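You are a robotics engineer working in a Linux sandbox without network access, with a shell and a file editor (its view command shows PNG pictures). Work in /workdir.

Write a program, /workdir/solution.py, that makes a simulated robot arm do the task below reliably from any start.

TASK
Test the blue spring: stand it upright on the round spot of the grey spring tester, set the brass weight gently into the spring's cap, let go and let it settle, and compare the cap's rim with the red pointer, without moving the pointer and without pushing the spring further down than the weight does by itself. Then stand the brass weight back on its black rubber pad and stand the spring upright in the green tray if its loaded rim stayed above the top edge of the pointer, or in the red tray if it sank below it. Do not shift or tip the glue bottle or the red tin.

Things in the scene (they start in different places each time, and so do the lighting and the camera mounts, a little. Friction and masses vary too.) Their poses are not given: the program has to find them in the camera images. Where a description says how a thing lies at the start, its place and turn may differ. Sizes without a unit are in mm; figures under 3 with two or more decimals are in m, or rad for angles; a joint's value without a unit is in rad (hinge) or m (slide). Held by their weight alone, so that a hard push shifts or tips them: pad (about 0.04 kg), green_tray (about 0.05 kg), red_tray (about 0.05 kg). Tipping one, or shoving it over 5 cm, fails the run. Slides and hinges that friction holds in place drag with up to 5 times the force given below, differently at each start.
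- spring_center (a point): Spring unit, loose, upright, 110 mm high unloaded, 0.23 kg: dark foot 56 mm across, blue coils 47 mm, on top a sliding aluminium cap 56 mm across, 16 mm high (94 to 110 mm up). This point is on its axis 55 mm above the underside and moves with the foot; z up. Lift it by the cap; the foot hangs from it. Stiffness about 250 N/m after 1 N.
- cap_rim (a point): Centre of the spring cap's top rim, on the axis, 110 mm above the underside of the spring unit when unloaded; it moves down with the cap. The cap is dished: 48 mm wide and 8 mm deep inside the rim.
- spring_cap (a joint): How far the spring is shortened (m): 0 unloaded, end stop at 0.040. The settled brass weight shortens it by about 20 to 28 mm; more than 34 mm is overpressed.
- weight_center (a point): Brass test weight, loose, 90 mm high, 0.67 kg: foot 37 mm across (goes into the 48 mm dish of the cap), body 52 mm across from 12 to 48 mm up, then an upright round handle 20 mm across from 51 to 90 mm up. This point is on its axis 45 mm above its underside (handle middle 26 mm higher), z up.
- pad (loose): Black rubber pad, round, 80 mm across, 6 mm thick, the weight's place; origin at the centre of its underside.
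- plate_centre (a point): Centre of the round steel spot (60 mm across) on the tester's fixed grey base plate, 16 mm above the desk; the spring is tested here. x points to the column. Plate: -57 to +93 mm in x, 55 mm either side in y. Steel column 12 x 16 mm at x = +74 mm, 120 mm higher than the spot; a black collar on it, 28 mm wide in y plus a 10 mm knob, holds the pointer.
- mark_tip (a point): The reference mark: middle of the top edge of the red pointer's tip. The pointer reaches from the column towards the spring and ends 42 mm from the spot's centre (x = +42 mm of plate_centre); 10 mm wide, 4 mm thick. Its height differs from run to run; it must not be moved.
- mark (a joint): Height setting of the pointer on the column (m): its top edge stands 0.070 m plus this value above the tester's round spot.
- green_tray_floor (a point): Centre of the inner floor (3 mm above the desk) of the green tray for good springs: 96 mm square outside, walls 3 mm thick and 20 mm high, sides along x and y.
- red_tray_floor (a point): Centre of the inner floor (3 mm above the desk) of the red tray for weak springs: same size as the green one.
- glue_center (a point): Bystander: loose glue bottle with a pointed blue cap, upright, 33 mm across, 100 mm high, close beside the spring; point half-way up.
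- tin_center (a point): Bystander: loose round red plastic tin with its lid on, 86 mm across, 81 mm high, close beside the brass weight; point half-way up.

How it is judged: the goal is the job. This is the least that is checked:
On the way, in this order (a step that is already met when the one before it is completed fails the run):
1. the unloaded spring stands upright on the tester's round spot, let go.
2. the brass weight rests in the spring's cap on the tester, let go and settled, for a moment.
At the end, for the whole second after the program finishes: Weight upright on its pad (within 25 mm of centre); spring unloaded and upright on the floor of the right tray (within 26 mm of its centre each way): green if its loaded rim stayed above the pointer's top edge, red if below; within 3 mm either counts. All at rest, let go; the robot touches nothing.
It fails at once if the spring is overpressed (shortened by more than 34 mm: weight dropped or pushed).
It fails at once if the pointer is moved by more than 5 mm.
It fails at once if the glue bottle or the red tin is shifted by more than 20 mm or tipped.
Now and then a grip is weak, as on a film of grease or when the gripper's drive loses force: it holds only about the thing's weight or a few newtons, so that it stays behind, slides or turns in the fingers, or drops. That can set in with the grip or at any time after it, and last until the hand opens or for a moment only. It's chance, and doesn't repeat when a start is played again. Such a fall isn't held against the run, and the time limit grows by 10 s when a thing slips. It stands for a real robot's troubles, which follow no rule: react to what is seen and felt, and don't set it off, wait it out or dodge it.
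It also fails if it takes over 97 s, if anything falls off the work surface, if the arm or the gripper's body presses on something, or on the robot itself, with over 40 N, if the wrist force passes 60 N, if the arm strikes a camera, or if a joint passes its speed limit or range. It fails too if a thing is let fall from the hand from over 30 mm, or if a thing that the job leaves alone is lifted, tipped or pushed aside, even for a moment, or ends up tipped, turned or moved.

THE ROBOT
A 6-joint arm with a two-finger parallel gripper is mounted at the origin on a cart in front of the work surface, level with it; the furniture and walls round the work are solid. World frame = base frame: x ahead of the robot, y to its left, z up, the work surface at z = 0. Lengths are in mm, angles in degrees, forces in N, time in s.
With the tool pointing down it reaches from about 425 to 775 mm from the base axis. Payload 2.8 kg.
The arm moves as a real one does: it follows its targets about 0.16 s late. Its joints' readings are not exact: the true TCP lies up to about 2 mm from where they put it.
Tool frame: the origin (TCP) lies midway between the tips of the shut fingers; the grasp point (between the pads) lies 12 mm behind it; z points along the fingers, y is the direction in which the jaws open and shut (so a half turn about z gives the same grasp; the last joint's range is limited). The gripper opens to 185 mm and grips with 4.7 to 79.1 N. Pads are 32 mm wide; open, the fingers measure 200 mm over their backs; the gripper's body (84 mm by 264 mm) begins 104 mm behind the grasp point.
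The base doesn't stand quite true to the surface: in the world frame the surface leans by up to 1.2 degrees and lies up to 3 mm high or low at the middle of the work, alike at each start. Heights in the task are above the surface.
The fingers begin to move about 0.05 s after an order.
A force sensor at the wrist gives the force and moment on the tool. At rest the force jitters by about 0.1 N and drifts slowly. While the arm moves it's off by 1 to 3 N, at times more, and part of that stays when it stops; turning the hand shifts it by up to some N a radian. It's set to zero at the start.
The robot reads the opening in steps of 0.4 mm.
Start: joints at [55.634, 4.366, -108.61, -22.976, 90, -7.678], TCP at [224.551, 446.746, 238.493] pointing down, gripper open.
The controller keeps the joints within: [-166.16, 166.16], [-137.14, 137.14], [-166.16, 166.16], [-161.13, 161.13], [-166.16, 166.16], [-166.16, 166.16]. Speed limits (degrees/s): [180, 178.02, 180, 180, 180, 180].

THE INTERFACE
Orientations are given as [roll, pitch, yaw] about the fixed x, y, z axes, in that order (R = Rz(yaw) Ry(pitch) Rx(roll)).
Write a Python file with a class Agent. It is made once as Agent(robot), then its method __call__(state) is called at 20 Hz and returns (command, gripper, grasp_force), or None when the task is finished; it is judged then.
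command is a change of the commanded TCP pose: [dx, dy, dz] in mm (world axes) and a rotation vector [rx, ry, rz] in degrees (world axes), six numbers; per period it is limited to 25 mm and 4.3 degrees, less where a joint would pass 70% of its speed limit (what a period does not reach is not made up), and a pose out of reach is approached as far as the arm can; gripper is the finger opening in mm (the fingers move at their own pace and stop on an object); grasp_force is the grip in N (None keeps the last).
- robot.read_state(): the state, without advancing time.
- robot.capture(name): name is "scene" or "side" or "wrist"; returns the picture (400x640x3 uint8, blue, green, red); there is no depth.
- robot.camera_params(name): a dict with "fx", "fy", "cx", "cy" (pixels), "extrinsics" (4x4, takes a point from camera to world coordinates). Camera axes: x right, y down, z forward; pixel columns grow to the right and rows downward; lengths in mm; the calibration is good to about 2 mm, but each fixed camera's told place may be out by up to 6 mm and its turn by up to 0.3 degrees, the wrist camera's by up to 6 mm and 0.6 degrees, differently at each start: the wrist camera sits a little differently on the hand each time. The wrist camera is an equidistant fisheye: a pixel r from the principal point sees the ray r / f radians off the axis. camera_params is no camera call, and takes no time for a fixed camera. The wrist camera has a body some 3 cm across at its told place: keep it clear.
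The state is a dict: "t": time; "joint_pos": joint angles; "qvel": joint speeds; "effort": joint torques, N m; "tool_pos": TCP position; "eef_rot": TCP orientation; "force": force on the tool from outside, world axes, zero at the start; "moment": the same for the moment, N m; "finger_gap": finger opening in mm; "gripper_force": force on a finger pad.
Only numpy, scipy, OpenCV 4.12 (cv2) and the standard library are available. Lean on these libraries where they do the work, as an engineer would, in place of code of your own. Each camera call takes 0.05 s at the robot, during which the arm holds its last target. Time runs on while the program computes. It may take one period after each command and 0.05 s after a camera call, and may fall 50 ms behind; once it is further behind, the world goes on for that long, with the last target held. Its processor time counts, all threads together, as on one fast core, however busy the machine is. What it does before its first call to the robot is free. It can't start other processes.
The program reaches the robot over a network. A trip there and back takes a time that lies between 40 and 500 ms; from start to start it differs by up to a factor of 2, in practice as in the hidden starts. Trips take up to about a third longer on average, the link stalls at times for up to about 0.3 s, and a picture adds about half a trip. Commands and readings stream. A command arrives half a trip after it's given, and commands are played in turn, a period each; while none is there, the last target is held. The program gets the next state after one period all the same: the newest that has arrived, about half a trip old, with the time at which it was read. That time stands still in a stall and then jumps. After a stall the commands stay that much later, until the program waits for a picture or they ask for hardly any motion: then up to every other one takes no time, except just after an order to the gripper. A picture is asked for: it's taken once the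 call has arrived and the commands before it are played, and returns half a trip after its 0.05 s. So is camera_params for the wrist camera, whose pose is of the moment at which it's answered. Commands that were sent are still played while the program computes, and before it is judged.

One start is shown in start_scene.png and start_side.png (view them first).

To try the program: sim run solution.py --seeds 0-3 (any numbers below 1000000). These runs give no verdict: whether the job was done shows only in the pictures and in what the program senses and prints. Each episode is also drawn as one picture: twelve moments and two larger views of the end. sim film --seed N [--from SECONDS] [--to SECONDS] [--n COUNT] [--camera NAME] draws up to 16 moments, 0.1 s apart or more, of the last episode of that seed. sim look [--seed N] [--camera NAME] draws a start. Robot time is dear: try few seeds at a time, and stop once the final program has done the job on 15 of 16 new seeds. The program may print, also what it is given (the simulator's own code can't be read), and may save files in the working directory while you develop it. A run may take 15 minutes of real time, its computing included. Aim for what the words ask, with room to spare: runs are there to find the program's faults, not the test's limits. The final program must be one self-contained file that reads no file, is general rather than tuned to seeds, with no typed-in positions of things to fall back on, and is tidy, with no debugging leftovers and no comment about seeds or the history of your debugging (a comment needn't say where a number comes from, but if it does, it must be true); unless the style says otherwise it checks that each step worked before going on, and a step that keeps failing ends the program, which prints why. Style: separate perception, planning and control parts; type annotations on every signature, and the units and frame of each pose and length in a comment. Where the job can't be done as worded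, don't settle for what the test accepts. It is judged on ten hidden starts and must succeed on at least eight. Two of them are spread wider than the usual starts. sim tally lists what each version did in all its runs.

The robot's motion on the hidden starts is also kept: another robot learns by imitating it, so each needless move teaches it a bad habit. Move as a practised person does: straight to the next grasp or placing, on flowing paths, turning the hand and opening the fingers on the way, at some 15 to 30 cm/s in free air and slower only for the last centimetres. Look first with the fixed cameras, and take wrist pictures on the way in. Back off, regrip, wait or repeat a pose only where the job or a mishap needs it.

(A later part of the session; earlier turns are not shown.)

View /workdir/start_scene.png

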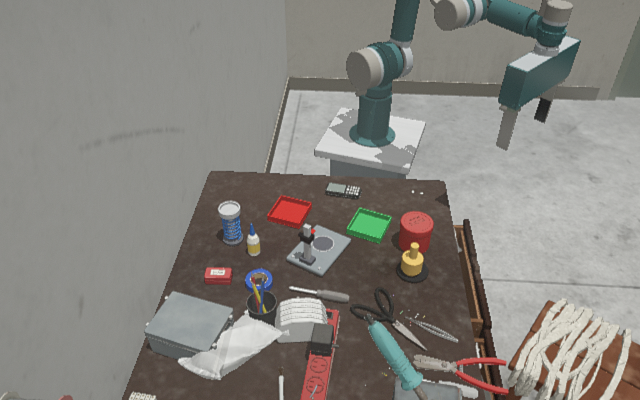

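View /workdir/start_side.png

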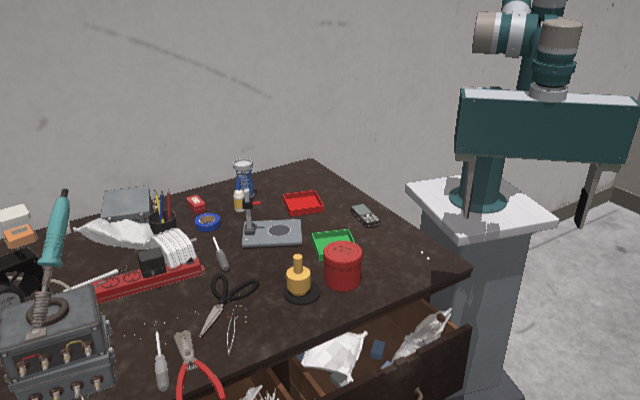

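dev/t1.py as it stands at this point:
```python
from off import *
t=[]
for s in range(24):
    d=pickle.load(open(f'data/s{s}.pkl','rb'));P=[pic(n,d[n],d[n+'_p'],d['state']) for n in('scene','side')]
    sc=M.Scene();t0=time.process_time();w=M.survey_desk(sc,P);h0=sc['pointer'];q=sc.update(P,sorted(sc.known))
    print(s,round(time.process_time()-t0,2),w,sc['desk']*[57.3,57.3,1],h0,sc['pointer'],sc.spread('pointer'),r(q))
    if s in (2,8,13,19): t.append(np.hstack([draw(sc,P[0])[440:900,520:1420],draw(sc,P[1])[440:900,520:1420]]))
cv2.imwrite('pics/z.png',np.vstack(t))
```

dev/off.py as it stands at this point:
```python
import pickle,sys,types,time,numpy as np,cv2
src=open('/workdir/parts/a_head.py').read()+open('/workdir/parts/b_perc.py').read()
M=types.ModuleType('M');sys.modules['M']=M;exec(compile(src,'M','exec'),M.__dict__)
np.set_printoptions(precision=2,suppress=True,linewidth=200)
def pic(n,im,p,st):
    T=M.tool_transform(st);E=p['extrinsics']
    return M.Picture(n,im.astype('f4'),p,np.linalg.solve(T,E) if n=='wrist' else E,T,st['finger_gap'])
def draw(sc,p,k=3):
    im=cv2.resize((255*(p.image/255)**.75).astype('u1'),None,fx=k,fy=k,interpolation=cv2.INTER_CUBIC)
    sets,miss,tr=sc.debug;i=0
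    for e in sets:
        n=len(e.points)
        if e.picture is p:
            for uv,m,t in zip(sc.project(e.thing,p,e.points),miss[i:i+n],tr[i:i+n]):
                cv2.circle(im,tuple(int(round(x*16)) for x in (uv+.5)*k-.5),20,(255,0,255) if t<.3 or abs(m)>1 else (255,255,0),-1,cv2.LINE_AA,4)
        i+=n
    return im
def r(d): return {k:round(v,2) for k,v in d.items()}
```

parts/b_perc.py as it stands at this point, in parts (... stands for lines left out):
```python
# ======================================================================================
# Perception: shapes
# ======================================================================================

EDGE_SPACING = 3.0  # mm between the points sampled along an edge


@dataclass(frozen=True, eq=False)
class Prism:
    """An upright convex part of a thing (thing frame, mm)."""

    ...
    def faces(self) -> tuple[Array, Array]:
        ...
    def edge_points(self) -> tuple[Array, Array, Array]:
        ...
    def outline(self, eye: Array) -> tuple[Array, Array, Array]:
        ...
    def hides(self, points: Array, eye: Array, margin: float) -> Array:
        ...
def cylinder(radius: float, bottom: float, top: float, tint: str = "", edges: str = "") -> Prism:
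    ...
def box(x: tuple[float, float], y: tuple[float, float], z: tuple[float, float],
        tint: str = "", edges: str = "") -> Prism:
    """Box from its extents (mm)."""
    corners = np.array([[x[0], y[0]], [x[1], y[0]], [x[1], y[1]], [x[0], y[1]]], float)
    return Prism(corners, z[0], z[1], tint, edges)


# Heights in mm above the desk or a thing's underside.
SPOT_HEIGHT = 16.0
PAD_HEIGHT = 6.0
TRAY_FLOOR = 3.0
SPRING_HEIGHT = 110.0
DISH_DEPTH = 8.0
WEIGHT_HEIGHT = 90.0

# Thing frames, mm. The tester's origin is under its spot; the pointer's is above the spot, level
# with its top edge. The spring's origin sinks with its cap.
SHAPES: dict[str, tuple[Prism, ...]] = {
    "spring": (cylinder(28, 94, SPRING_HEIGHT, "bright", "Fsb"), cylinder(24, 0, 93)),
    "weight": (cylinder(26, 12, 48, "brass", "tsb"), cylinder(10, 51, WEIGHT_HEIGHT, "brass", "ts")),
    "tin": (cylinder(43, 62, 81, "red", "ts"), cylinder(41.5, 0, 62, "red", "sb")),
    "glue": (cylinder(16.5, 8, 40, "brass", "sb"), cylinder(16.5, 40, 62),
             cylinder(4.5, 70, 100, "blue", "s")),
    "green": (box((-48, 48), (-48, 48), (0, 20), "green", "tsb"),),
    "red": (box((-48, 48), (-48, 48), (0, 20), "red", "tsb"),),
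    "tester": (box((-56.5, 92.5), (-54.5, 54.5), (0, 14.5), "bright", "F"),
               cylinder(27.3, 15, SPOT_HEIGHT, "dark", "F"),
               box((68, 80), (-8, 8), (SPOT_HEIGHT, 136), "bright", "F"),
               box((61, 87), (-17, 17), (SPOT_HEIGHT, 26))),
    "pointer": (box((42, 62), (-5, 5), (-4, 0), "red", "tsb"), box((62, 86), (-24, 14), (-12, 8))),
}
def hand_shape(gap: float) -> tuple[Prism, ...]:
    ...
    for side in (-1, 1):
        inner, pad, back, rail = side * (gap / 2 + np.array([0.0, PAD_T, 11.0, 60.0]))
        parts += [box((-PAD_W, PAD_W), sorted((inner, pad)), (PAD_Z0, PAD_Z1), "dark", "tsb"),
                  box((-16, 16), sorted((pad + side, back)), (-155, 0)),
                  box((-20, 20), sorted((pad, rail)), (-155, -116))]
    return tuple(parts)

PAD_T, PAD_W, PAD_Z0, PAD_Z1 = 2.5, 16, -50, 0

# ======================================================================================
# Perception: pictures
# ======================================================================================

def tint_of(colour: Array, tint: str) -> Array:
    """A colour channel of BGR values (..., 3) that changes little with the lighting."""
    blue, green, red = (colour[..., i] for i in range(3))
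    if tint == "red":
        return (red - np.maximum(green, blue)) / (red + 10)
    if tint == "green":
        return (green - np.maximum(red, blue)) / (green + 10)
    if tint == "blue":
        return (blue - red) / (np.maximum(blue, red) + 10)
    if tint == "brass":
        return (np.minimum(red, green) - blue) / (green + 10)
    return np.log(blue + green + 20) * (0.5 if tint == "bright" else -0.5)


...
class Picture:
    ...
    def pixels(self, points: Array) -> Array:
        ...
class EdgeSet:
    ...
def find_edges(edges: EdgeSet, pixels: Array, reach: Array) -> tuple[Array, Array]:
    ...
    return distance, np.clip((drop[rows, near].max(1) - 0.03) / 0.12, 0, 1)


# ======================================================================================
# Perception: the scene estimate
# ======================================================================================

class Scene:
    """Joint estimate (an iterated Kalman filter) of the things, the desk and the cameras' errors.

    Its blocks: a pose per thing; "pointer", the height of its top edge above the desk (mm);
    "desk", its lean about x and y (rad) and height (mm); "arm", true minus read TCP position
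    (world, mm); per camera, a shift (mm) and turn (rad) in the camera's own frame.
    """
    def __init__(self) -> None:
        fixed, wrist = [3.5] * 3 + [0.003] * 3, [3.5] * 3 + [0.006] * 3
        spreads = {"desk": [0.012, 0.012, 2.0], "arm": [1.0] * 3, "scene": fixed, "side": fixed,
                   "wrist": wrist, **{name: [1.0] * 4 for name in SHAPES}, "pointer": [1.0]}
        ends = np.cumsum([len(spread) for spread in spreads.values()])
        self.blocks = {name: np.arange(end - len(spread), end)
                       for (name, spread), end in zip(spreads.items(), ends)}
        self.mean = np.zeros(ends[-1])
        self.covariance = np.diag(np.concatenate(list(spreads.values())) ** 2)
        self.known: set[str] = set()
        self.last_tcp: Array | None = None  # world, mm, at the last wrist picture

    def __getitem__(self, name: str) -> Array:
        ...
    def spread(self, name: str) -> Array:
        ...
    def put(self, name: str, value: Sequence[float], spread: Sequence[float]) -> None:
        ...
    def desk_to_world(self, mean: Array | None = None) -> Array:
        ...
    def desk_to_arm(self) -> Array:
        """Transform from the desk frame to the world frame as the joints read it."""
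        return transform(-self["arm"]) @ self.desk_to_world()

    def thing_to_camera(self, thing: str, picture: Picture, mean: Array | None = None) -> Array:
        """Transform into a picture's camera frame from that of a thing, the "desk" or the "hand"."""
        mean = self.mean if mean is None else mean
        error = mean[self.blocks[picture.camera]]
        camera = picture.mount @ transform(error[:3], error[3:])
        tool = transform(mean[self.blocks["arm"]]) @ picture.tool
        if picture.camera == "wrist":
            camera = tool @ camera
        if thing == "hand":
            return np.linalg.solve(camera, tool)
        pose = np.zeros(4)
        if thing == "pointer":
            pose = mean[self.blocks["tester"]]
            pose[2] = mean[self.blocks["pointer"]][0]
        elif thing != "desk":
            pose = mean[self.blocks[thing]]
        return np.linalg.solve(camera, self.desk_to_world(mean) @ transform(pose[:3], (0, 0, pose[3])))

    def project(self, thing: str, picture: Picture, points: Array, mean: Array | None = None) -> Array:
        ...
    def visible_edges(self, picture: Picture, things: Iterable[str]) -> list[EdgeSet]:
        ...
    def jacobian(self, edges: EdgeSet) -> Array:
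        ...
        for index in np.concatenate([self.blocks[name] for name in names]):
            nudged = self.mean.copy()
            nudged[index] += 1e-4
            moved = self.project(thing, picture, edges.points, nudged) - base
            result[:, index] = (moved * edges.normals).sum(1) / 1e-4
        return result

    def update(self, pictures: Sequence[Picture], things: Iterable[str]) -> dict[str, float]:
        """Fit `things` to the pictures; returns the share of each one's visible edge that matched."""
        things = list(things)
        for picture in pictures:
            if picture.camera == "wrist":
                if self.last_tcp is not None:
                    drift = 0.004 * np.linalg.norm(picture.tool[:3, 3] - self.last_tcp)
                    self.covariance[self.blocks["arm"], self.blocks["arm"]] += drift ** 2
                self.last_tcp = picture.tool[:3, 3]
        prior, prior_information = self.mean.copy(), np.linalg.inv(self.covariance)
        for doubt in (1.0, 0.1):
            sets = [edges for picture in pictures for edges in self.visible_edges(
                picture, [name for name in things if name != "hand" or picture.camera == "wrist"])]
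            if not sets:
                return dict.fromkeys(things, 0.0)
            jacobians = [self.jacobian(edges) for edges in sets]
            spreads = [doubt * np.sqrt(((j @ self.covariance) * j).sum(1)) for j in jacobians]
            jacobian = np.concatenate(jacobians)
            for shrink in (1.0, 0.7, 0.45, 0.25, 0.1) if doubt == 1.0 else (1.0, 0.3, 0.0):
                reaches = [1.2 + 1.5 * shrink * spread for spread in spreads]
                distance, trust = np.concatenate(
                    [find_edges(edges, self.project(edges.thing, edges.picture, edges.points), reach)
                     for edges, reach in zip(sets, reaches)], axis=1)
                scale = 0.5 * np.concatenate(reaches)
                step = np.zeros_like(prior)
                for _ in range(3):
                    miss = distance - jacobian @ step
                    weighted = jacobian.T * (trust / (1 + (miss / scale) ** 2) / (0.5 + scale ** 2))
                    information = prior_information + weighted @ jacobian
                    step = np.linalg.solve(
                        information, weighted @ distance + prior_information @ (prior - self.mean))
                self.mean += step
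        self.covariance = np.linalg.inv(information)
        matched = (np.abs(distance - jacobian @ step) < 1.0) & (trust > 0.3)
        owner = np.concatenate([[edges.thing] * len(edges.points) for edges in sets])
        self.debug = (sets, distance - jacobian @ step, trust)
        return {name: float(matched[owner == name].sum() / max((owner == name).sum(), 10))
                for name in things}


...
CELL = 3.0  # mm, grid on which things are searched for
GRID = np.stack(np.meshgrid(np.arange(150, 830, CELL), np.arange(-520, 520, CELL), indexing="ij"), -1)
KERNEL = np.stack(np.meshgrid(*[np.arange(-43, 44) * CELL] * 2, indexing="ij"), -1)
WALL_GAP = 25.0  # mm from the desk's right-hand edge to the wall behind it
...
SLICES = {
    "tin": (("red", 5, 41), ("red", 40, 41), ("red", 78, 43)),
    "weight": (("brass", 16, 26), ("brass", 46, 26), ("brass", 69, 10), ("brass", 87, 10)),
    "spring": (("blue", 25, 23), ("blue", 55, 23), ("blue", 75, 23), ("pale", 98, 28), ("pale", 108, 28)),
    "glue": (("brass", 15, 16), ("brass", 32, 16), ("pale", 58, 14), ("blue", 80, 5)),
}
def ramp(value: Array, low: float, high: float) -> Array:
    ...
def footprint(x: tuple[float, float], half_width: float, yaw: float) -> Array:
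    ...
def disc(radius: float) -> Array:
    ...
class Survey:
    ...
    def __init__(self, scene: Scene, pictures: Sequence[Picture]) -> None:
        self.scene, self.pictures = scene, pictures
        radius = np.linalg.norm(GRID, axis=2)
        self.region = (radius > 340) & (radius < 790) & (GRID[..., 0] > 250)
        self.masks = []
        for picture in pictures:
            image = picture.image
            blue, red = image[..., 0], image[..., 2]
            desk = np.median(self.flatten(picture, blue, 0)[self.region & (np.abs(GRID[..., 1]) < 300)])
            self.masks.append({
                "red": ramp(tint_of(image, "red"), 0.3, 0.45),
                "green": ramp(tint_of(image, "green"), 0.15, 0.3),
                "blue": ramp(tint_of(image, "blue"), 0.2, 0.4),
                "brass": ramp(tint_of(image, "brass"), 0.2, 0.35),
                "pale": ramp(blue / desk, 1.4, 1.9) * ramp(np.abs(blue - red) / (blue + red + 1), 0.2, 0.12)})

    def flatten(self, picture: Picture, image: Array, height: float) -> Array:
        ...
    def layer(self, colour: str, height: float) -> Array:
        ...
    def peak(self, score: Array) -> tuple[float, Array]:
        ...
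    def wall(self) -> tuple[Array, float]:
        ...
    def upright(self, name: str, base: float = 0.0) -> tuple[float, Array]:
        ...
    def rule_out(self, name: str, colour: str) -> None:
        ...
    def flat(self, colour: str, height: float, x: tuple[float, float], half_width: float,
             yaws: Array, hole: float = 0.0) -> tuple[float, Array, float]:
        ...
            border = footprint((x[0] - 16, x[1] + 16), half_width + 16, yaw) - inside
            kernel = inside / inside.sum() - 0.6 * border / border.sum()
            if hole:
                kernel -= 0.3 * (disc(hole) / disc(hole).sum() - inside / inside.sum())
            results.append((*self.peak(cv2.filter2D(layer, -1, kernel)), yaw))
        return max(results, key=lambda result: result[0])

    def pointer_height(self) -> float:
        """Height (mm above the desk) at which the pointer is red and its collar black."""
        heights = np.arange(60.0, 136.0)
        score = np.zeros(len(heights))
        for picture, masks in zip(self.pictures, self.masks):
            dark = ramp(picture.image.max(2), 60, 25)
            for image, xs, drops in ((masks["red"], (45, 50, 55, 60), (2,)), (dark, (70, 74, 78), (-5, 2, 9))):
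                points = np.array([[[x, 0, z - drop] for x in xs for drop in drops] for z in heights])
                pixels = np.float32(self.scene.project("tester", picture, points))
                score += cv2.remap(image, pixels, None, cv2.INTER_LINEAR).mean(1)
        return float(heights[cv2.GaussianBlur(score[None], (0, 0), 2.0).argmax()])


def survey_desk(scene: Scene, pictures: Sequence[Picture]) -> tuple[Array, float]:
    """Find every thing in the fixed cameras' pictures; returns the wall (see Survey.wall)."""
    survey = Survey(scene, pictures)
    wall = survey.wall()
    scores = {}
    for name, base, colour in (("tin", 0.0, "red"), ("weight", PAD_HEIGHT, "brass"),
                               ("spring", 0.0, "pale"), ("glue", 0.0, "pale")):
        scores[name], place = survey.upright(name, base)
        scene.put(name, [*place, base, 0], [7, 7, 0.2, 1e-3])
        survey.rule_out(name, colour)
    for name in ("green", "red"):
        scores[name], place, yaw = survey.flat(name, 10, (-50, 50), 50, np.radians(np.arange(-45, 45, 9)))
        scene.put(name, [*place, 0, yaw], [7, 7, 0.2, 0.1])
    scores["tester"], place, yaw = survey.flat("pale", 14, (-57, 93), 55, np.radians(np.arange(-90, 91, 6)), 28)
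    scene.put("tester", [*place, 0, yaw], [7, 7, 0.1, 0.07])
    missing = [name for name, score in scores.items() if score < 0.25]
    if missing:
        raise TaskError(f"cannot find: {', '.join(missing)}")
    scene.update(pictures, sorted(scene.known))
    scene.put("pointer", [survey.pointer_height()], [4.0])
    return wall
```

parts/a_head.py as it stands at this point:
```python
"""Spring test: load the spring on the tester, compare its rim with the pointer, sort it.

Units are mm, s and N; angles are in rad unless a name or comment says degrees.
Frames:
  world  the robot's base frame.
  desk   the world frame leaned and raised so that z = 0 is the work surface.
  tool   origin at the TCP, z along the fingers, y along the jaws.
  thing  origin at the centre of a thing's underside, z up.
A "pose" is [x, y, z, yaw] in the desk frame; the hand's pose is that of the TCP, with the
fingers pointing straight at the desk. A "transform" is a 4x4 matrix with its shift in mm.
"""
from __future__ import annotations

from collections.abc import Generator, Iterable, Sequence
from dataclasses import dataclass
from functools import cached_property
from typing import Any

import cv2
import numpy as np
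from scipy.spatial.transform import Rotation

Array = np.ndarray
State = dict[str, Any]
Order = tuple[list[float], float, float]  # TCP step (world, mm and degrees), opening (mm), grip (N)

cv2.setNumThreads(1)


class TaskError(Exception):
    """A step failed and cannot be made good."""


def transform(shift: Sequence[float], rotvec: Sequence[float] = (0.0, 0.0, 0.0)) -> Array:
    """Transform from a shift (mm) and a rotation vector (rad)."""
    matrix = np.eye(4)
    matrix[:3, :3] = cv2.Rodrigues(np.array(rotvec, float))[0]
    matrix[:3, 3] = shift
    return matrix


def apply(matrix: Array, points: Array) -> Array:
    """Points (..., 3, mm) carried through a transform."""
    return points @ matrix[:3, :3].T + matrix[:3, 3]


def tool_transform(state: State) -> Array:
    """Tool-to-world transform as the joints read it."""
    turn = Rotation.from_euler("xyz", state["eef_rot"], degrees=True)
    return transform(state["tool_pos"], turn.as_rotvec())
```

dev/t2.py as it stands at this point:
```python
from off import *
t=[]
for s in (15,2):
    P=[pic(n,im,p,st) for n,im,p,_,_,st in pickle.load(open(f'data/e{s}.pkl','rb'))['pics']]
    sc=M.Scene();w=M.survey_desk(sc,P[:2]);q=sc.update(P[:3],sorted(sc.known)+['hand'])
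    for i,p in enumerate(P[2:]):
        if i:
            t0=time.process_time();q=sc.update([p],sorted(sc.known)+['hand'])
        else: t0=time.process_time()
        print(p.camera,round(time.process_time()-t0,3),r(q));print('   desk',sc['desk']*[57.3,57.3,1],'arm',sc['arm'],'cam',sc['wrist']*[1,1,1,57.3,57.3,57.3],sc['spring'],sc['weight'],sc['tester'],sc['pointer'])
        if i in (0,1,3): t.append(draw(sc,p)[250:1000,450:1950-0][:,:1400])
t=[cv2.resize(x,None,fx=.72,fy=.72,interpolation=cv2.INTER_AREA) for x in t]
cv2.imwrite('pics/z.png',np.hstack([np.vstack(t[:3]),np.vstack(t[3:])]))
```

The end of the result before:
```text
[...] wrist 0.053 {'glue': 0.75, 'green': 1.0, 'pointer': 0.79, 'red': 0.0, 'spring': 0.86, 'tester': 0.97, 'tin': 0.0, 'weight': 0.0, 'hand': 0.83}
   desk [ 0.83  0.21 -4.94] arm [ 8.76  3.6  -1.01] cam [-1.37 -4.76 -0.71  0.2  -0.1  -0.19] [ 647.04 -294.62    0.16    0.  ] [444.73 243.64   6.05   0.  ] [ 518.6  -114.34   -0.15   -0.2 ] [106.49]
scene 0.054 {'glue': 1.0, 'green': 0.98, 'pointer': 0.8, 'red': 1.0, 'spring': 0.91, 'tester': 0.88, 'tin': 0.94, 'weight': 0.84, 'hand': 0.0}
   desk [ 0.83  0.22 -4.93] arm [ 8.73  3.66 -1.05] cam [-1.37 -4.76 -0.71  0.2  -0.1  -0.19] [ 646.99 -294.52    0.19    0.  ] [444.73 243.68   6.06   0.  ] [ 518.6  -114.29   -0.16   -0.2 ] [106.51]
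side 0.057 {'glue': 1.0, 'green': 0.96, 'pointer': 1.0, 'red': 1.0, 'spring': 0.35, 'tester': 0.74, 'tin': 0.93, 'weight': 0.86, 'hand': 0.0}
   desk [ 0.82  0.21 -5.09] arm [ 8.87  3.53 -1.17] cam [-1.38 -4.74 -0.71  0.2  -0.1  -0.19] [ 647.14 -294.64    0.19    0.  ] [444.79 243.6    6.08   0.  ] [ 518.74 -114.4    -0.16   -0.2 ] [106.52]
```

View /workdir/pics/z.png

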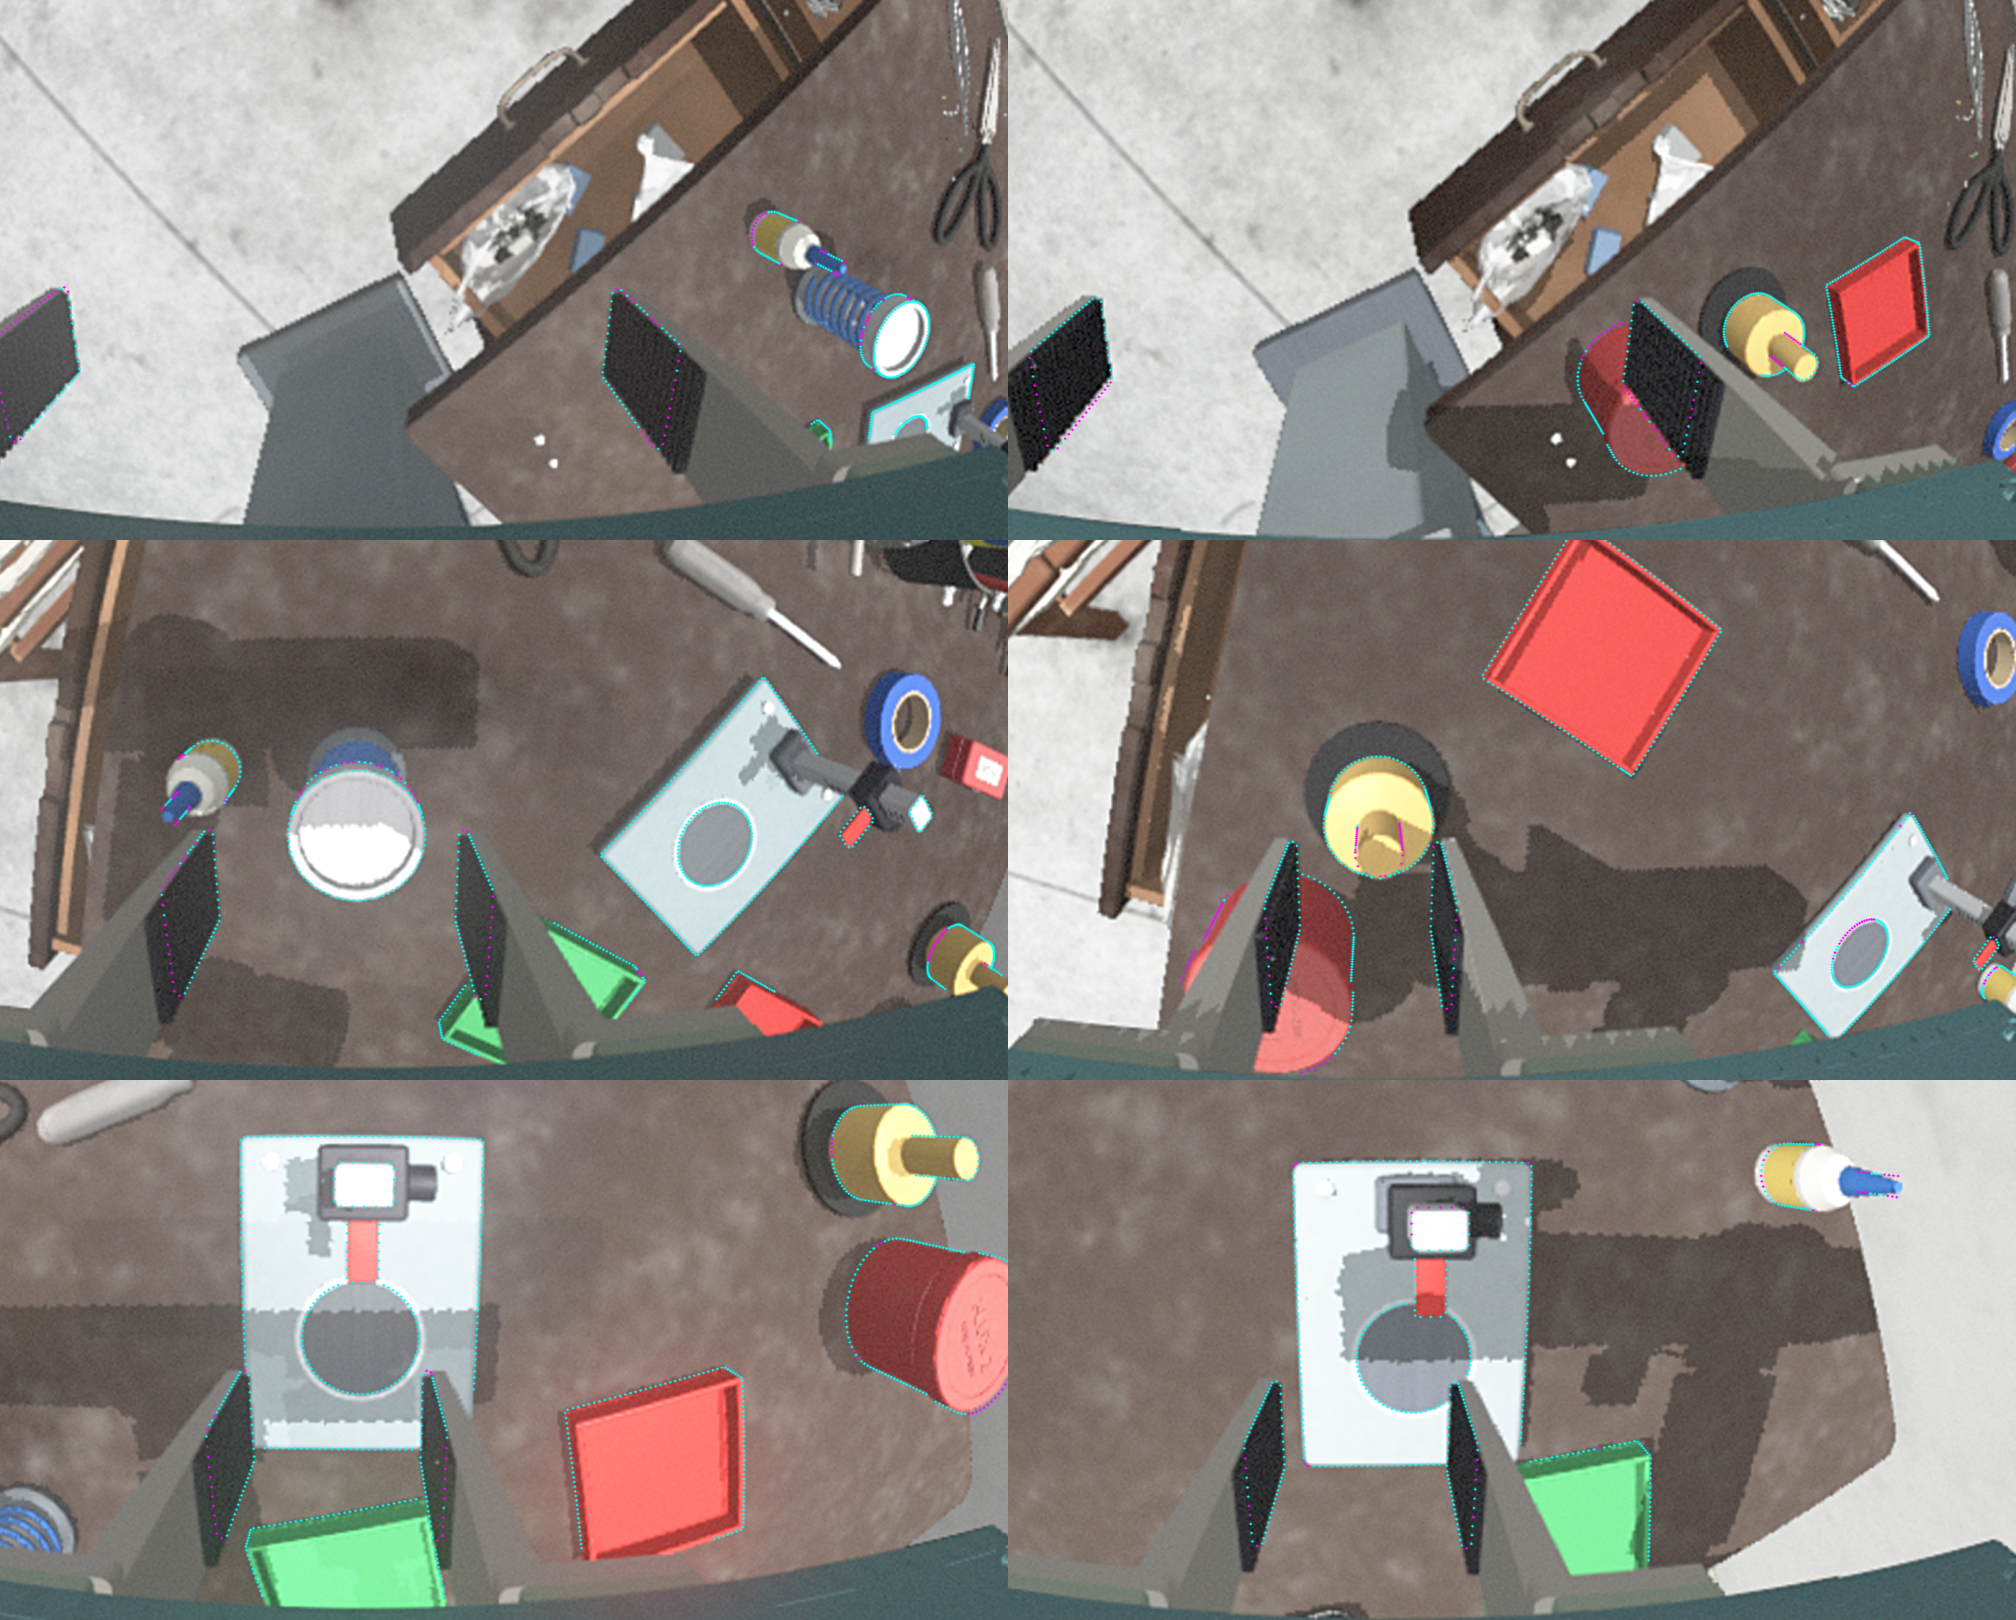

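```bash
cd /workdir; python3 - <<'E'
p='parts/b_perc.py';s=open(p).read()
a=s.index("        prior, prior_information = self.mean.copy()");b=s.index("        owner = np.concatenate([[edges.thing]")
s=s[:a]+'''        prior, prior_information = self.mean.copy(), np.linalg.inv(self.covariance)
        size = len(prior)
        for doubt, shrinks in ((1.0, (1.0, 0.7, 0.45, 0.25, 0.1)), (0.1, (1.0, 0.3, 0.0))):
            sets = [edges for picture in pictures for edges in self.visible_edges(
                picture, [name for name in things if name != "hand" or picture.camera == "wrist"])]
            if not sets:
                return dict.fromkeys(things, 0.0)
            jacobians = [self.jacobian(edges) for edges in sets]
            spreads = [doubt * np.sqrt(((j @ self.covariance) * j).sum(1)) for j in jacobians]
            # Each outline may also be shifted or swollen as a whole by shading and blur.
            biases = block_diag(*[np.c_[edges.normals, np.ones(len(edges.points))] for edges in sets])
            jacobian = np.c_[np.concatenate(jacobians), EDGE_BIAS * biases]
            start = block_diag(prior_information, np.eye(biases.shape[1]))
            for shrink in shrinks:
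                reaches = [1.2 + 1.5 * shrink * spread for spread in spreads]
                distance, trust = np.concatenate(
                    [find_edges(edges, self.project(edges.thing, edges.picture, edges.points), reach)
                     for edges, reach in zip(sets, reaches)], axis=1)
                scale = 0.5 * np.concatenate(reaches)
                pull = start[:, :size] @ (prior - self.mean)
                miss = distance
                for _ in range(3):
                    weighted = jacobian.T * (trust / (1 + (miss / scale) ** 2) / (0.5 + scale ** 2))
                    information = start + weighted @ jacobian
                    step = np.linalg.solve(information, weighted @ distance + pull)
                    miss = distance - jacobian @ step
                self.mean += step[:size]
        self.covariance = np.linalg.inv(information)[:size, :size]
        matched = (np.abs(miss) < 1.0) & (trust > 0.3)
'''+s[b:]
s=s.replace("self.debug = (sets, distance - jacobian @ step, trust)","self.debug = (sets, distance - jacobian[:, :size] @ step[:size], trust)")
s=s.replace("EDGE_SPACING = 3.0 ","EDGE_BIAS = 0.25  # pixels\nEDGE_SPACING = 3.0 ").replace("2.5, 16, -50, 0","2.5, 16, -65, 0")
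open(p,'w').write(s)
p='parts/a_head.py';s=open(p).read();s=s.replace("from scipy.spatial","from scipy.linalg import block_diag\nfrom scipy.spatial");open(p,'w').write(s)
E
cat > dev/t3.py <<'E'
from off import *
from collections import defaultdict
acc=defaultdict(list)
def collect(sc):
    sets,miss,tr=sc.debug;i=0
    for e in sets:
        n=len(e.points);m=miss[i:i+n];t=tr[i:i+n];i+=n
        dist=np.linalg.norm(M.apply(sc.thing_to_camera(e.thing,e.picture),e.points),axis=1)
        for p,mm,tt,d in zip(e.points,m,t,dist):
            if tt<.5: continue
            if e.thing=='hand':
                face='in' if abs(abs(p[1])-e.picture.gap/2)<.01 else 'out'
                k=('tip' if p[2]==M.PAD_Z1 else 'root' if p[2]==M.PAD_Z0 else 'x+' if p[0]>0 else 'x-')+face
            else:
                zs=[z for q in M.SHAPES[e.thing] for z in (q.bottom,q.top)]
                k=str(p[2]) if p[2] in zs else 'side%d'%max(q.bottom for q in M.SHAPES[e.thing] if q.edges and q.bottom<p[2])
                if e.thing=='tester' and p[2]<15.5: k+='x+' if p[0]>92 else 'x-' if p[0]<-56 else 'y'
            acc[e.thing,k,e.picture.camera=='wrist'].append(mm*d/e.picture.lens['fx'])
def report():
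    for k in sorted(acc): print(k,len(acc[k]),np.percentile(acc[k],[25,50,75]))
if __name__=='__main__':
  for s in (15,2):
    P=[pic(n,im,p,st) for n,im,p,_,_,st in pickle.load(open(f'data/e{s}.pkl','rb'))['pics']]
    sc=M.Scene();w=M.survey_desk(sc,P[:2]);collect(sc)
    for i,p in enumerate(P[2:]):
        q=sc.update([p],sorted(sc.known)+['hand']);collect(sc)
        print(p.camera,'desk',sc['desk']*[57.3,57.3,1],'arm',sc['arm'],'cam',sc['wrist']*[1,1,1,57.3,57.3,57.3],sc['spring'][:2],sc['weight'][:2],sc['tester'][:2],sc['pointer'])
    print(sc['scene']*[1,1,1,57.3,57.3,57.3],sc['side']*[1,1,1,57.3,57.3,57.3])
  report()
E
export OPENBLAS_NUM_THREADS=1; python3 dev/t3.py
```

```text
wrist desk [ 0.81  0.47 -1.07] arm [-0.45 -0.04  0.11] cam [ 4.32 -1.03  6.11  0.28  0.19 -0.06] [526.68 220.54] [ 642.72 -276.29] [601.14  10.17] [104.]
wrist desk [ 0.85  0.49 -2.75] arm [0.86 2.51 1.52] cam [ 4.52 -0.57  6.01  0.43  0.13  0.04] [526.92 219.38] [ 644.45 -278.35] [601.63   8.37] [105.83]
wrist desk [ 1.01  0.39 -3.28] arm [1.87 2.58 1.63] cam [ 4.47 -0.42  5.94  0.48  0.14  0.09] [527.1  219.67] [ 644.46 -280.28] [601.46   8.15] [106.08]
wrist desk [ 1.05  0.36 -3.37] arm [2.26 2.48 1.93] cam [ 4.37 -0.45  5.9   0.49  0.17  0.09] [527.26 219.75] [ 644.73 -280.93] [601.65   8.12] [106.13]
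side desk [ 1.04  0.36 -3.41] arm [2.32 2.45 1.9 ] cam [ 4.37 -0.46  5.9   0.49  0.17  0.09] [527.31 219.66] [ 644.78 -280.94] [601.72   8.06] [106.09]
wrist desk [ 1.04  0.38 -3.41] arm [4.35 2.89 3.73] cam [ 4.34 -0.46  5.89  0.49  0.18  0.1 ] [527.27 219.61] [ 644.82 -281.48] [601.72   7.89] [106.15]
scene desk [ 1.04  0.38 -3.45] arm [4.26 2.79 3.61] cam [ 4.38 -0.46  5.89  0.49  0.17  0.11] [527.26 219.44] [ 644.7  -281.56] [601.69   7.74] [106.18]
side desk [ 1.03  0.38 -3.49] arm [4.29 2.77 3.58] cam [ 4.38 -0.46  5.89  0.49  0.18  0.11] [527.28 219.38] [ 644.74 -281.56] [601.74   7.7 ] [106.17]
[ 2.66  1.03 -5.64  0.04 -0.28 -0.04] [-1.14 -1.32 -6.46 -0.07 -0.21 -0.02]
wrist desk [ 0.53  0.25 -1.55] arm [0.73 1.   0.16] cam [-2.24 -4.62 -0.04  0.23  0.07 -0.37] [ 649.64 -285.15] [445.52 244.87] [ 521.9  -107.87] [104.]
wrist desk [ 0.54  0.27 -2.83] arm [ 3.65  3.27 -0.03] cam [-1.32 -4.28 -0.14  0.35 -0.15 -0.32] [ 647.49 -287.47] [444.55 244.96] [ 519.26 -109.82] [106.97]
wrist desk [ 0.82  0.1  -3.52] arm [6.23 5.69 0.25] cam [-1.38 -4.39 -0.13  0.34 -0.12 -0.24] [ 646.39 -287.86] [444.75 245.04] [ 518.6  -112.51] [106.94]
wrist desk [ 0.78  0.12 -3.39] arm [ 6.73  4.9  -0.34] cam [-1.39 -4.85 -0.03  0.21 -0.12 -0.26] [ 646.61 -288.52] [444.58 244.69] [ 518.49 -112.97] [106.65]
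side desk [ 0.77  0.13 -3.62] arm [ 6.9   4.59 -0.5 ] cam [-1.41 -4.87 -0.02  0.21 -0.12 -0.25] [ 646.77 -288.88] [444.64 244.45] [ 518.65 -113.3 ] [106.54]
wrist desk [ 0.81  0.22 -3.7 ] arm [ 7.77  5.44 -0.48] cam [-1.35 -5.05  0.1   0.14 -0.13 -0.23] [ 646.22 -289.97] [444.17 244.4 ] [ 518.   -113.58] [106.44]
scene desk [ 0.82  0.22 -3.68] arm [ 7.71  5.56 -0.45] cam [-1.35 -5.03  0.1   0.14 -0.13 -0.22] [ 646.17 -289.94] [444.18 244.4 ] [ 517.96 -113.4 ] [106.43]
side desk [ 0.81  0.21 -3.86] arm [ 7.85  5.37 -0.56] cam [-1.35 -5.03  0.1   0.14 -0.12 -0.22] [ 646.32 -290.15] [444.23 244.28] [ 518.11 -113.6 ] [106.46]
[ 0.5   0.9  -1.37  0.   -0.23  0.15] [ 1.71 -5.53 -8.55  0.04 -0.05 -0.01]
('glue', '8.0', False) 124 [-2.05 -0.98 -0.36]
('glue', '8.0', True) 101 [-1.43 -0.77 -0.18]
('glue', 'side70', False) 190 [-1.08  0.17  1.15]
('glue', 'side70', True) 100 [-1.13 -0.    1.21]
('glue', 'side8', False) 127 [-1.19 -0.78 -0.45]
('glue', 'side8', True) 87 [-0.55 -0.25  0.15]
('green', '0.0', False) 482 [-0.46  0.13  0.57]
('green', '0.0', True) 175 [-0.27 -0.01  0.31]
('green', '20.0', False) 640 [-0.77 -0.31  0.34]
('green', '20.0', True) 267 [-0.41 -0.1   0.13]
('green', 'side0', False) 140 [-1.65 -0.64 -0.01]
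('green', 'side0', True) 66 [-0.86 -0.44 -0.16]
('hand', 'rootout', True) 235 [-0.07  0.04  0.12]
('hand', 'tipin', True) 218 [0.24 0.35 0.46]
('hand', 'tipout', True) 20 [-0.76 -0.66 -0.59]
('hand', 'x+out', True) 438 [-0.29 -0.17 -0.06]
('hand', 'x-in', True) 430 [-0.5  -0.22 -0.05]
('pointer', '-4.0', False) 41 [-0.45 -0.12  0.23]
('pointer', '-4.0', True) 42 [-0.75 -0.4  -0.14]
('pointer', '0.0', False) 54 [-0.68 -0.41 -0.22]
('pointer', '0.0', True) 82 [-0.39 -0.11  0.01]
('pointer', 'side-4', False) 10 [-0.74 -0.18  0.34]
('pointer', 'side-4', True) 9 [-0.72 -0.48 -0.22]
('red', '0.0', False) 640 [-0.58 -0.07  0.32]
('red', '0.0', True) 383 [-0.48  0.01  0.27]
('red', '20.0', False) 640 [-0.65  0.11  0.61]
('red', '20.0', True) 525 [-0.04  0.17  0.37]
('red', 'side0', False) 140 [-1.19 -0.65  0.04]
('red', 'side0', True) 91 [-0.65 -0.35 -0.04]
('spring', '110.0', False) 609 [-0.26  0.38  0.71]
('spring', '110.0', True) 349 [-0.44 -0.03  0.38]
('spring', '94.0', False) 338 [-2.18 -0.75 -0.19]
('spring', '94.0', True) 150 [-1.49 -0.76  0.16]
('spring', 'side94', False) 99 [-4.31 -1.91 -0.65]
('spring', 'side94', True) 52 [-1.76 -1.25 -0.44]
('tester', '136.0', False) 139 [-0.14  0.27  0.74]
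('tester', '136.0', True) 124 [-0.4  -0.18  0.19]
('tester', '14.5x+', False) 360 [-0.03  0.68  1.85]
('tester', '14.5x+', True) 256 [-0.54 -0.34 -0.1 ]
('tester', '14.5x-', False) 360 [-0.49 -0.01  0.27]
('tester', '14.5x-', True) 211 [-0.46 -0.34 -0.22]
('tester', '14.5y', False) 903 [0.22 0.64 1.45]
('tester', '14.5y', True) 708 [-0.36 -0.11  0.09]
('tester', '16.0', False) 720 [-1.39 -0.62 -0.05]
('tester', '16.0', True) 493 [-0.73 -0.16  0.2 ]
('tin', '0.0', False) 273 [-2.09 -1.75 -1.37]
('tin', '0.0', True) 138 [-2.01 -1.73 -1.2 ]
('tin', '81.0', False) 304 [-2.1  -1.63 -1.25]
('tin', '81.0', True) 149 [-1.73 -1.42 -1.07]
('tin', 'side0', False) 351 [-1.44 -1.08 -0.77]
('tin', 'side0', True) 124 [-1.2  -0.86 -0.56]
('tin', 'side62', False) 102 [-1.66 -1.3  -0.87]
('tin', 'side62', True) 48 [-1.15 -0.8  -0.27]
('weight', '12.0', False) 356 [-0.55 -0.08  2.77]
('weight', '12.0', True) 238 [-0.43 -0.2   0.11]
('weight', '48.0', False) 276 [-0.35 -0.05  0.36]
('weight', '48.0', True) 192 [-0.2  -0.04  0.17]
('weight', '90.0', False) 80 [-0.34  0.12  0.49]
('weight', '90.0', True) 37 [-0.43 -0.15  0.21]
('weight', 'side12', False) 240 [-1.1  -0.68 -0.34]
('weight', 'side12', True) 159 [-0.58 -0.16  0.13]
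('weight', 'side51', False) 190 [-0.92 -0.33  0.24]
('weight', 'side51', True) 71 [-0.52 -0.11  0.2 ]
```

```bash
cd /workdir; python3 - <<'E'
p='parts/b_perc.py';s=open(p).read()
def rep(a,b):
    global s
    assert a in s,a
    s=s.replace(a,b)
rep('"bright", "Fsb")','"bright", "Fb")')
rep('cylinder(43, 62, 81, "red", "ts"), cylinder(41.5, 0, 62, "red", "sb")','cylinder(42, 62, 80, "red", "ts"), cylinder(40.3, 1, 62, "red", "sb")')
rep('cylinder(16.5, 8, 40, "brass", "sb")','cylinder(16.2, 9.5, 40, "brass", "sb")')
rep('box((-56.5, 92.5), (-54.5, 54.5)','box((-56.2, 92.3), (-54.4, 54.4)')
rep('box((62, 86), (-24, 14), (-12, 8))),','''box((62.5, 85.5), (-13.5, 13.5), (-10, 6), "dark", "tsb"),
                box((69, 79), (-24, -14), (-7, 3))),''')
rep("2.5, 16, -65, 0","2.5, 15.8, -65, 0.3")
rep('''    return np.log(blue + green + 20) * (0.5 if tint == "bright" else -0.5)''','''    if tint == "dark":
        return -0.5 * np.log(blue + green + red + 30)
    return 0.5 * np.log(blue + green + 20)''')
rep('"arm": [1.0] * 3,','"arm": ARM_ERROR,')
rep('fixed, wrist = [3.5] * 3 + [0.003] * 3,','fixed, wrist = [4.5] * 3 + [0.004] * 3,')
rep('class Scene:','''ARM_ERROR = np.array([1.0] * 3 + [0.0015] * 3)  # spread of the hand's true less read pose, mm and rad


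class Scene:''')
rep('transform(-self["arm"]) @','transform(-self["arm"][:3]) @')
rep('''        tool = transform(mean[self.blocks["arm"]]) @ picture.tool
''','''        arm = mean[self.blocks["arm"]]
        tool = transform(arm[:3], arm[3:]) @ picture.tool
        tool[:3, 3] = picture.tool[:3, 3] + arm[:3]
''')
a=s.index('        for picture in pictures:\n            if picture.camera == "wrist":');b=s.index("        prior, prior_information =")
s=s[:a]+'''        for picture in pictures:
            if picture.camera == "wrist":
                self.arm_moved(picture.tool[:3, 3])
'''+s[b:]
rep('    def update(self, pictures','''    def arm_moved(self, tcp: Array) -> None:
        """Forget part of the arm's error, the more the further the TCP (world, mm) has gone."""
        distance = 0.0 if self.last_tcp is None else np.linalg.norm(tcp - self.last_tcp)
        self.last_tcp = tcp
        keep, block = np.exp(-distance / 800), self.blocks["arm"]
        self.mean[block] *= keep
        self.covariance[block] *= keep
        self.covariance[:, block] *= keep
        self.covariance[block, block] += (1 - keep ** 2) * ARM_ERROR ** 2

    def update(self, pictures''')
a=s.index('    def pointer_height');b=s.index('def survey_desk')
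s=s[:a]+'''    def pointer_height(self) -> float:
        """Height of the pointer (mm above the desk), from the black collar on the pale column."""
        heights = np.arange(30.0, 137.0)
        column = np.array([[[74 + x, y, z] for x in (-2, 2) for y in (-2, 2)] for z in heights])
        darkness = np.zeros(len(heights))
        for picture in self.pictures:
            pixels = np.float32(self.scene.project("tester", picture, column))
            darkness += tint_of(cv2.remap(picture.image, pixels, None, cv2.INTER_LINEAR), "dark").mean(1)
        band = gaussian_filter1d(darkness, 6.0)
        return float(heights[np.where(heights > 60, band, -np.inf).argmax()] + COLLAR_DROP)

COLLAR_DROP=0

'''+s[b:]
open(p,'w').write(s)
p='parts/a_head.py';s=open(p).read();s=s.replace("from scipy.spatial","from scipy.ndimage import gaussian_filter1d\nfrom scipy.spatial");open(p,'w').write(s)
E
export OPENBLAS_NUM_THREADS=1; sed -i 's/,r(q))/,q["pointer"])/' dev/t1.py; python3 dev/t1.py; python3 dev/t3.py | grep -E "desk|pointer|hand|^\["
```

```text
0 0.53 (array([ 0.26, -0.97]), np.float64(526.0)) [0.81 0.59 0.11] [104.] [113.5] [0.8] 0.92
1 0.51 (array([ 0.26, -0.97]), np.float64(526.0)) [ 0.8   0.6  -0.01] [88.] [97.31] [0.83] 0.9545454545454546
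2 0.54 (array([ 0.26, -0.97]), np.float64(520.0)) [ 0.54  0.35 -0.64] [97.] [106.45] [0.82] 0.9504950495049505
3 0.54 (array([ 0.26, -0.97]), np.float64(532.0)) [0.5  0.37 0.32] [81.] [90.39] [0.82] 0.96875
4 0.56 (array([ 0.26, -0.97]), np.float64(508.0)) [0.64 0.61 0.28] [97.] [106.92] [0.82] 0.96
5 0.56 (array([ 0.26, -0.97]), np.float64(517.0)) [0.74 0.42 0.45] [78.] [88.78] [0.79] 0.98
6 0.55 (array([ 0.24, -0.97]), np.float64(502.0)) [ 0.69  0.32 -0.07] [109.] [118.88] [0.78] 0.9411764705882353
7 0.56 (array([ 0.26, -0.97]), np.float64(523.0)) [ 0.84  0.5  -0.08] [86.] [96.42] [0.77] 0.9595959595959596
8 0.56 (array([ 0.26, -0.97]), np.float64(532.0)) [0.85 0.53 0.52] [106.] [114.96] [0.89] 0.7931034482758621
9 0.56 (array([ 0.26, -0.97]), np.float64(523.0)) [ 0.93  0.51 -0.87] [101.] [110.21] [0.83] 0.967391304347826
10 0.52 (array([ 0.26, -0.97]), np.float64(523.0)) [0.82 0.49 0.36] [94.] [103.51] [0.79] 0.9207920792079208
11 0.54 (array([ 0.26, -0.97]), np.float64(535.0)) [0.63 0.4  0.68] [83.] [92.08] [0.86] 0.89
12 0.53 (array([ 0.28, -0.96]), np.float64(535.0)) [0.54 0.39 0.15] [89.] [98.32] [0.82] 0.9504950495049505
13 0.54 (array([ 0.26, -0.97]), np.float64(526.0)) [0.79 0.46 0.88] [80.] [89.4] [0.79] 0.8712871287128713
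14 0.53 (array([ 0.26, -0.97]), np.float64(514.0)) [ 0.86  0.42 -0.03] [98.] [107.25] [0.81] 0.9655172413793104
15 0.55 (array([ 0.26, -0.97]), np.float64(511.0)) [ 0.72  0.52 -0.31] [95.] [105.61] [0.78] 0.9803921568627451
16 0.53 (array([ 0.26, -0.97]), np.float64(523.0)) [ 0.76  0.33 -0.21] [97.] [107.04] [0.8] 0.9504950495049505
17 0.54 (array([ 0.26, -0.97]), np.float64(532.0)) [0.62 0.61 0.42] [85.] [94.07] [0.81] 0.9381443298969072
18 0.53 (array([ 0.26, -0.97]), np.float64(523.0)) [ 0.79  0.43 -0.05] [109.] [118.38] [0.8] 0.8725490196078431
19 0.51 (array([ 0.26, -0.97]), np.float64(535.0)) [0.74 0.44 0.67] [87.] [97.2] [0.79] 0.9494949494949495
20 0.54 (array([ 0.26, -0.97]), np.float64(529.0)) [0.75 0.29 0.26] [91.] [99.33] [0.8] 0.9368421052631579
21 0.52 (array([ 0.28, -0.96]), np.float64(517.0)) [0.82 0.34 0.07] [97.] [107.26] [0.8] 0.9607843137254902
22 0.56 (array([ 0.28, -0.96]), np.float64(526.0)) [ 0.79  0.71 -0.05] [93.] [102.27] [0.82] 0.967741935483871
23 0.54 (array([ 0.26, -0.97]), np.float64(526.0)) [0.95 0.28 0.43] [98.] [107.45] [0.79] 0.9306930693069307
wrist desk [ 0.75  0.47 -0.41] arm [-0.29 -0.03  0.07  0.   -0.   -0.  ] cam [ 4.19 -0.84  5.9   0.35  0.22 -0.02] [526.64 220.73] [ 642.43 -275.08] [600.84  10.8 ] [95.]
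wrist desk [ 0.79  0.45 -2.74] arm [ 0.26  1.11  0.74  0.   -0.   -0.  ] cam [ 4.43 -0.59  5.87  0.42  0.15  0.05] [526.56 217.98] [ 643.13 -279.04] [600.65   7.2 ] [104.66]
wrist desk [ 0.93  0.38 -3.25] arm [ 0.57  1.19  0.62  0.    0.   -0.  ] cam [ 4.39 -0.47  5.81  0.45  0.16  0.09] [526.39 218.05] [ 642.6  -280.98] [600.1    6.72] [104.92]
wrist desk [ 0.96  0.35 -3.4 ] arm [ 0.7   1.16  0.7  -0.    0.   -0.  ] cam [ 4.28 -0.43  5.77  0.48  0.19  0.08] [526.44 218.07] [ 642.64 -281.3 ] [600.11   6.71] [105.21]
side desk [ 0.95  0.35 -3.4 ] arm [ 0.74  1.17  0.71 -0.    0.   -0.  ] cam [ 4.28 -0.44  5.77  0.47  0.19  0.09] [526.45 218.05] [ 642.63 -281.27] [600.15   6.71] [105.33]
wrist desk [ 0.97  0.33 -3.86] arm [ 1.31  1.39  1.11  0.    0.   -0.  ] cam [ 4.23 -0.23  5.7   0.54  0.22  0.12] [526.16 217.77] [ 641.89 -282.07] [599.71   6.27] [105.41]
scene desk [ 0.98  0.34 -3.83] arm [ 1.28  1.4   1.08  0.    0.   -0.  ] cam [ 4.25 -0.24  5.7   0.54  0.22  0.12] [526.19 217.72] [ 641.83 -282.04] [599.73   6.25] [105.45]
side desk [ 0.97  0.34 -3.84] arm [ 1.28  1.41  1.08  0.    0.   -0.  ] cam [ 4.25 -0.24  5.7   0.54  0.22  0.12] [526.19 217.67] [ 641.84 -282.01] [599.76   6.24] [105.52]
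[ 2.65 -0.17 -0.14  0.03 -0.28  0.09] [-2.43 -1.33 -1.82 -0.06 -0.09  0.1 ]
wrist desk [ 0.53  0.29 -0.43] arm [ 0.85  0.87 -0.05  0.   -0.    0.  ] cam [-2.19 -4.62  0.02  0.2   0.07 -0.36] [ 648.49 -283.56] [444.81 245.59] [ 521.23 -106.52] [97.]
wrist desk [ 0.55  0.28 -2.08] arm [ 1.85  2.05  0.29  0.   -0.   -0.  ] cam [-1.2  -4.6  -0.02  0.23 -0.18 -0.29] [ 644.18 -288.34] [442.71 243.81] [ 516.5  -110.82] [106.]
wrist desk [ 0.86  0.14 -3.2 ] arm [ 2.42  2.73  0.24  0.   -0.   -0.  ] cam [-1.09 -4.66 -0.03  0.22 -0.2  -0.19] [ 641.44 -290.42] [441.79 243.07] [ 514.26 -115.  ] [106.06]
wrist desk [ 0.79  0.16 -2.69] arm [ 2.61  2.45 -0.22  0.    0.   -0.  ] cam [-1.18 -5.06  0.05  0.12 -0.18 -0.2 ] [ 641.32 -290.71] [441.43 242.83] [ 513.95 -115.18] [106.03]
side desk [ 0.78  0.17 -2.78] arm [ 2.66  2.41 -0.25  0.    0.   -0.  ] cam [-1.19 -5.06  0.05  0.11 -0.17 -0.2 ] [ 641.35 -290.83] [441.41 242.8 ] [ 513.99 -115.26] [106.]
wrist desk [ 0.81  0.21 -2.97] arm [ 2.36  2.76 -0.2   0.   -0.   -0.  ] cam [-1.17 -5.1   0.13  0.09 -0.16 -0.16] [ 640.65 -292.39] [441.14 242.38] [ 513.27 -115.95] [105.96]
scene desk [ 0.82  0.21 -2.97] arm [ 2.34  2.84 -0.16  0.   -0.   -0.  ] cam [-1.17 -5.08  0.13  0.1  -0.16 -0.16] [ 640.64 -292.4 ] [441.18 242.31] [ 513.27 -115.83] [106.08]
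side desk [ 0.81  0.21 -3.02] arm [ 2.38  2.81 -0.17  0.   -0.   -0.  ] cam [-1.17 -5.08  0.12  0.1  -0.16 -0.16] [ 640.67 -292.45] [441.16 242.3 ] [ 513.31 -115.86] [106.1]
[-0.13 -1.54  2.84  0.05 -0.22  0.32] [ 1.72 -6.33 -3.37  0.1   0.1   0.1 ]
('hand', 'rootout', True) 234 [-0.03  0.06  0.15]
('hand', 'tipin', True) 219 [0.17 0.27 0.4 ]
('hand', 'tipout', True) 20 [-0.76 -0.69 -0.62]
('hand', 'x+out', True) 438 [-0.22 -0.11 -0.02]
('hand', 'x-in', True) 435 [-0.39 -0.15  0.02]
('pointer', '-10.0', False) 95 [-0.5  -0.2   0.25]
('pointer', '-10.0', True) 79 [-0.12  0.06  0.3 ]
('pointer', '-4.0', False) 43 [-0.75 -0.2   0.15]
('pointer', '-4.0', True) 48 [-1.15 -0.52 -0.31]
('pointer', '0.0', False) 55 [-0.37 -0.17  0.16]
('pointer', '0.0', True) 82 [-0.27 -0.07  0.06]
('pointer', '6.0', False) 45 [0.25 0.45 1.01]
('pointer', '6.0', True) 107 [0.18 0.33 0.54]
('pointer', 'side-10', False) 24 [-0.56 -0.16  0.32]
('pointer', 'side-10', True) 19 [-1.11 -0.47 -0.05]
('pointer', 'side-4', False) 45 [-0.34  0.38  0.69]
('pointer', 'side-4', True) 42 [-0.77 -0.36  0.06]
```

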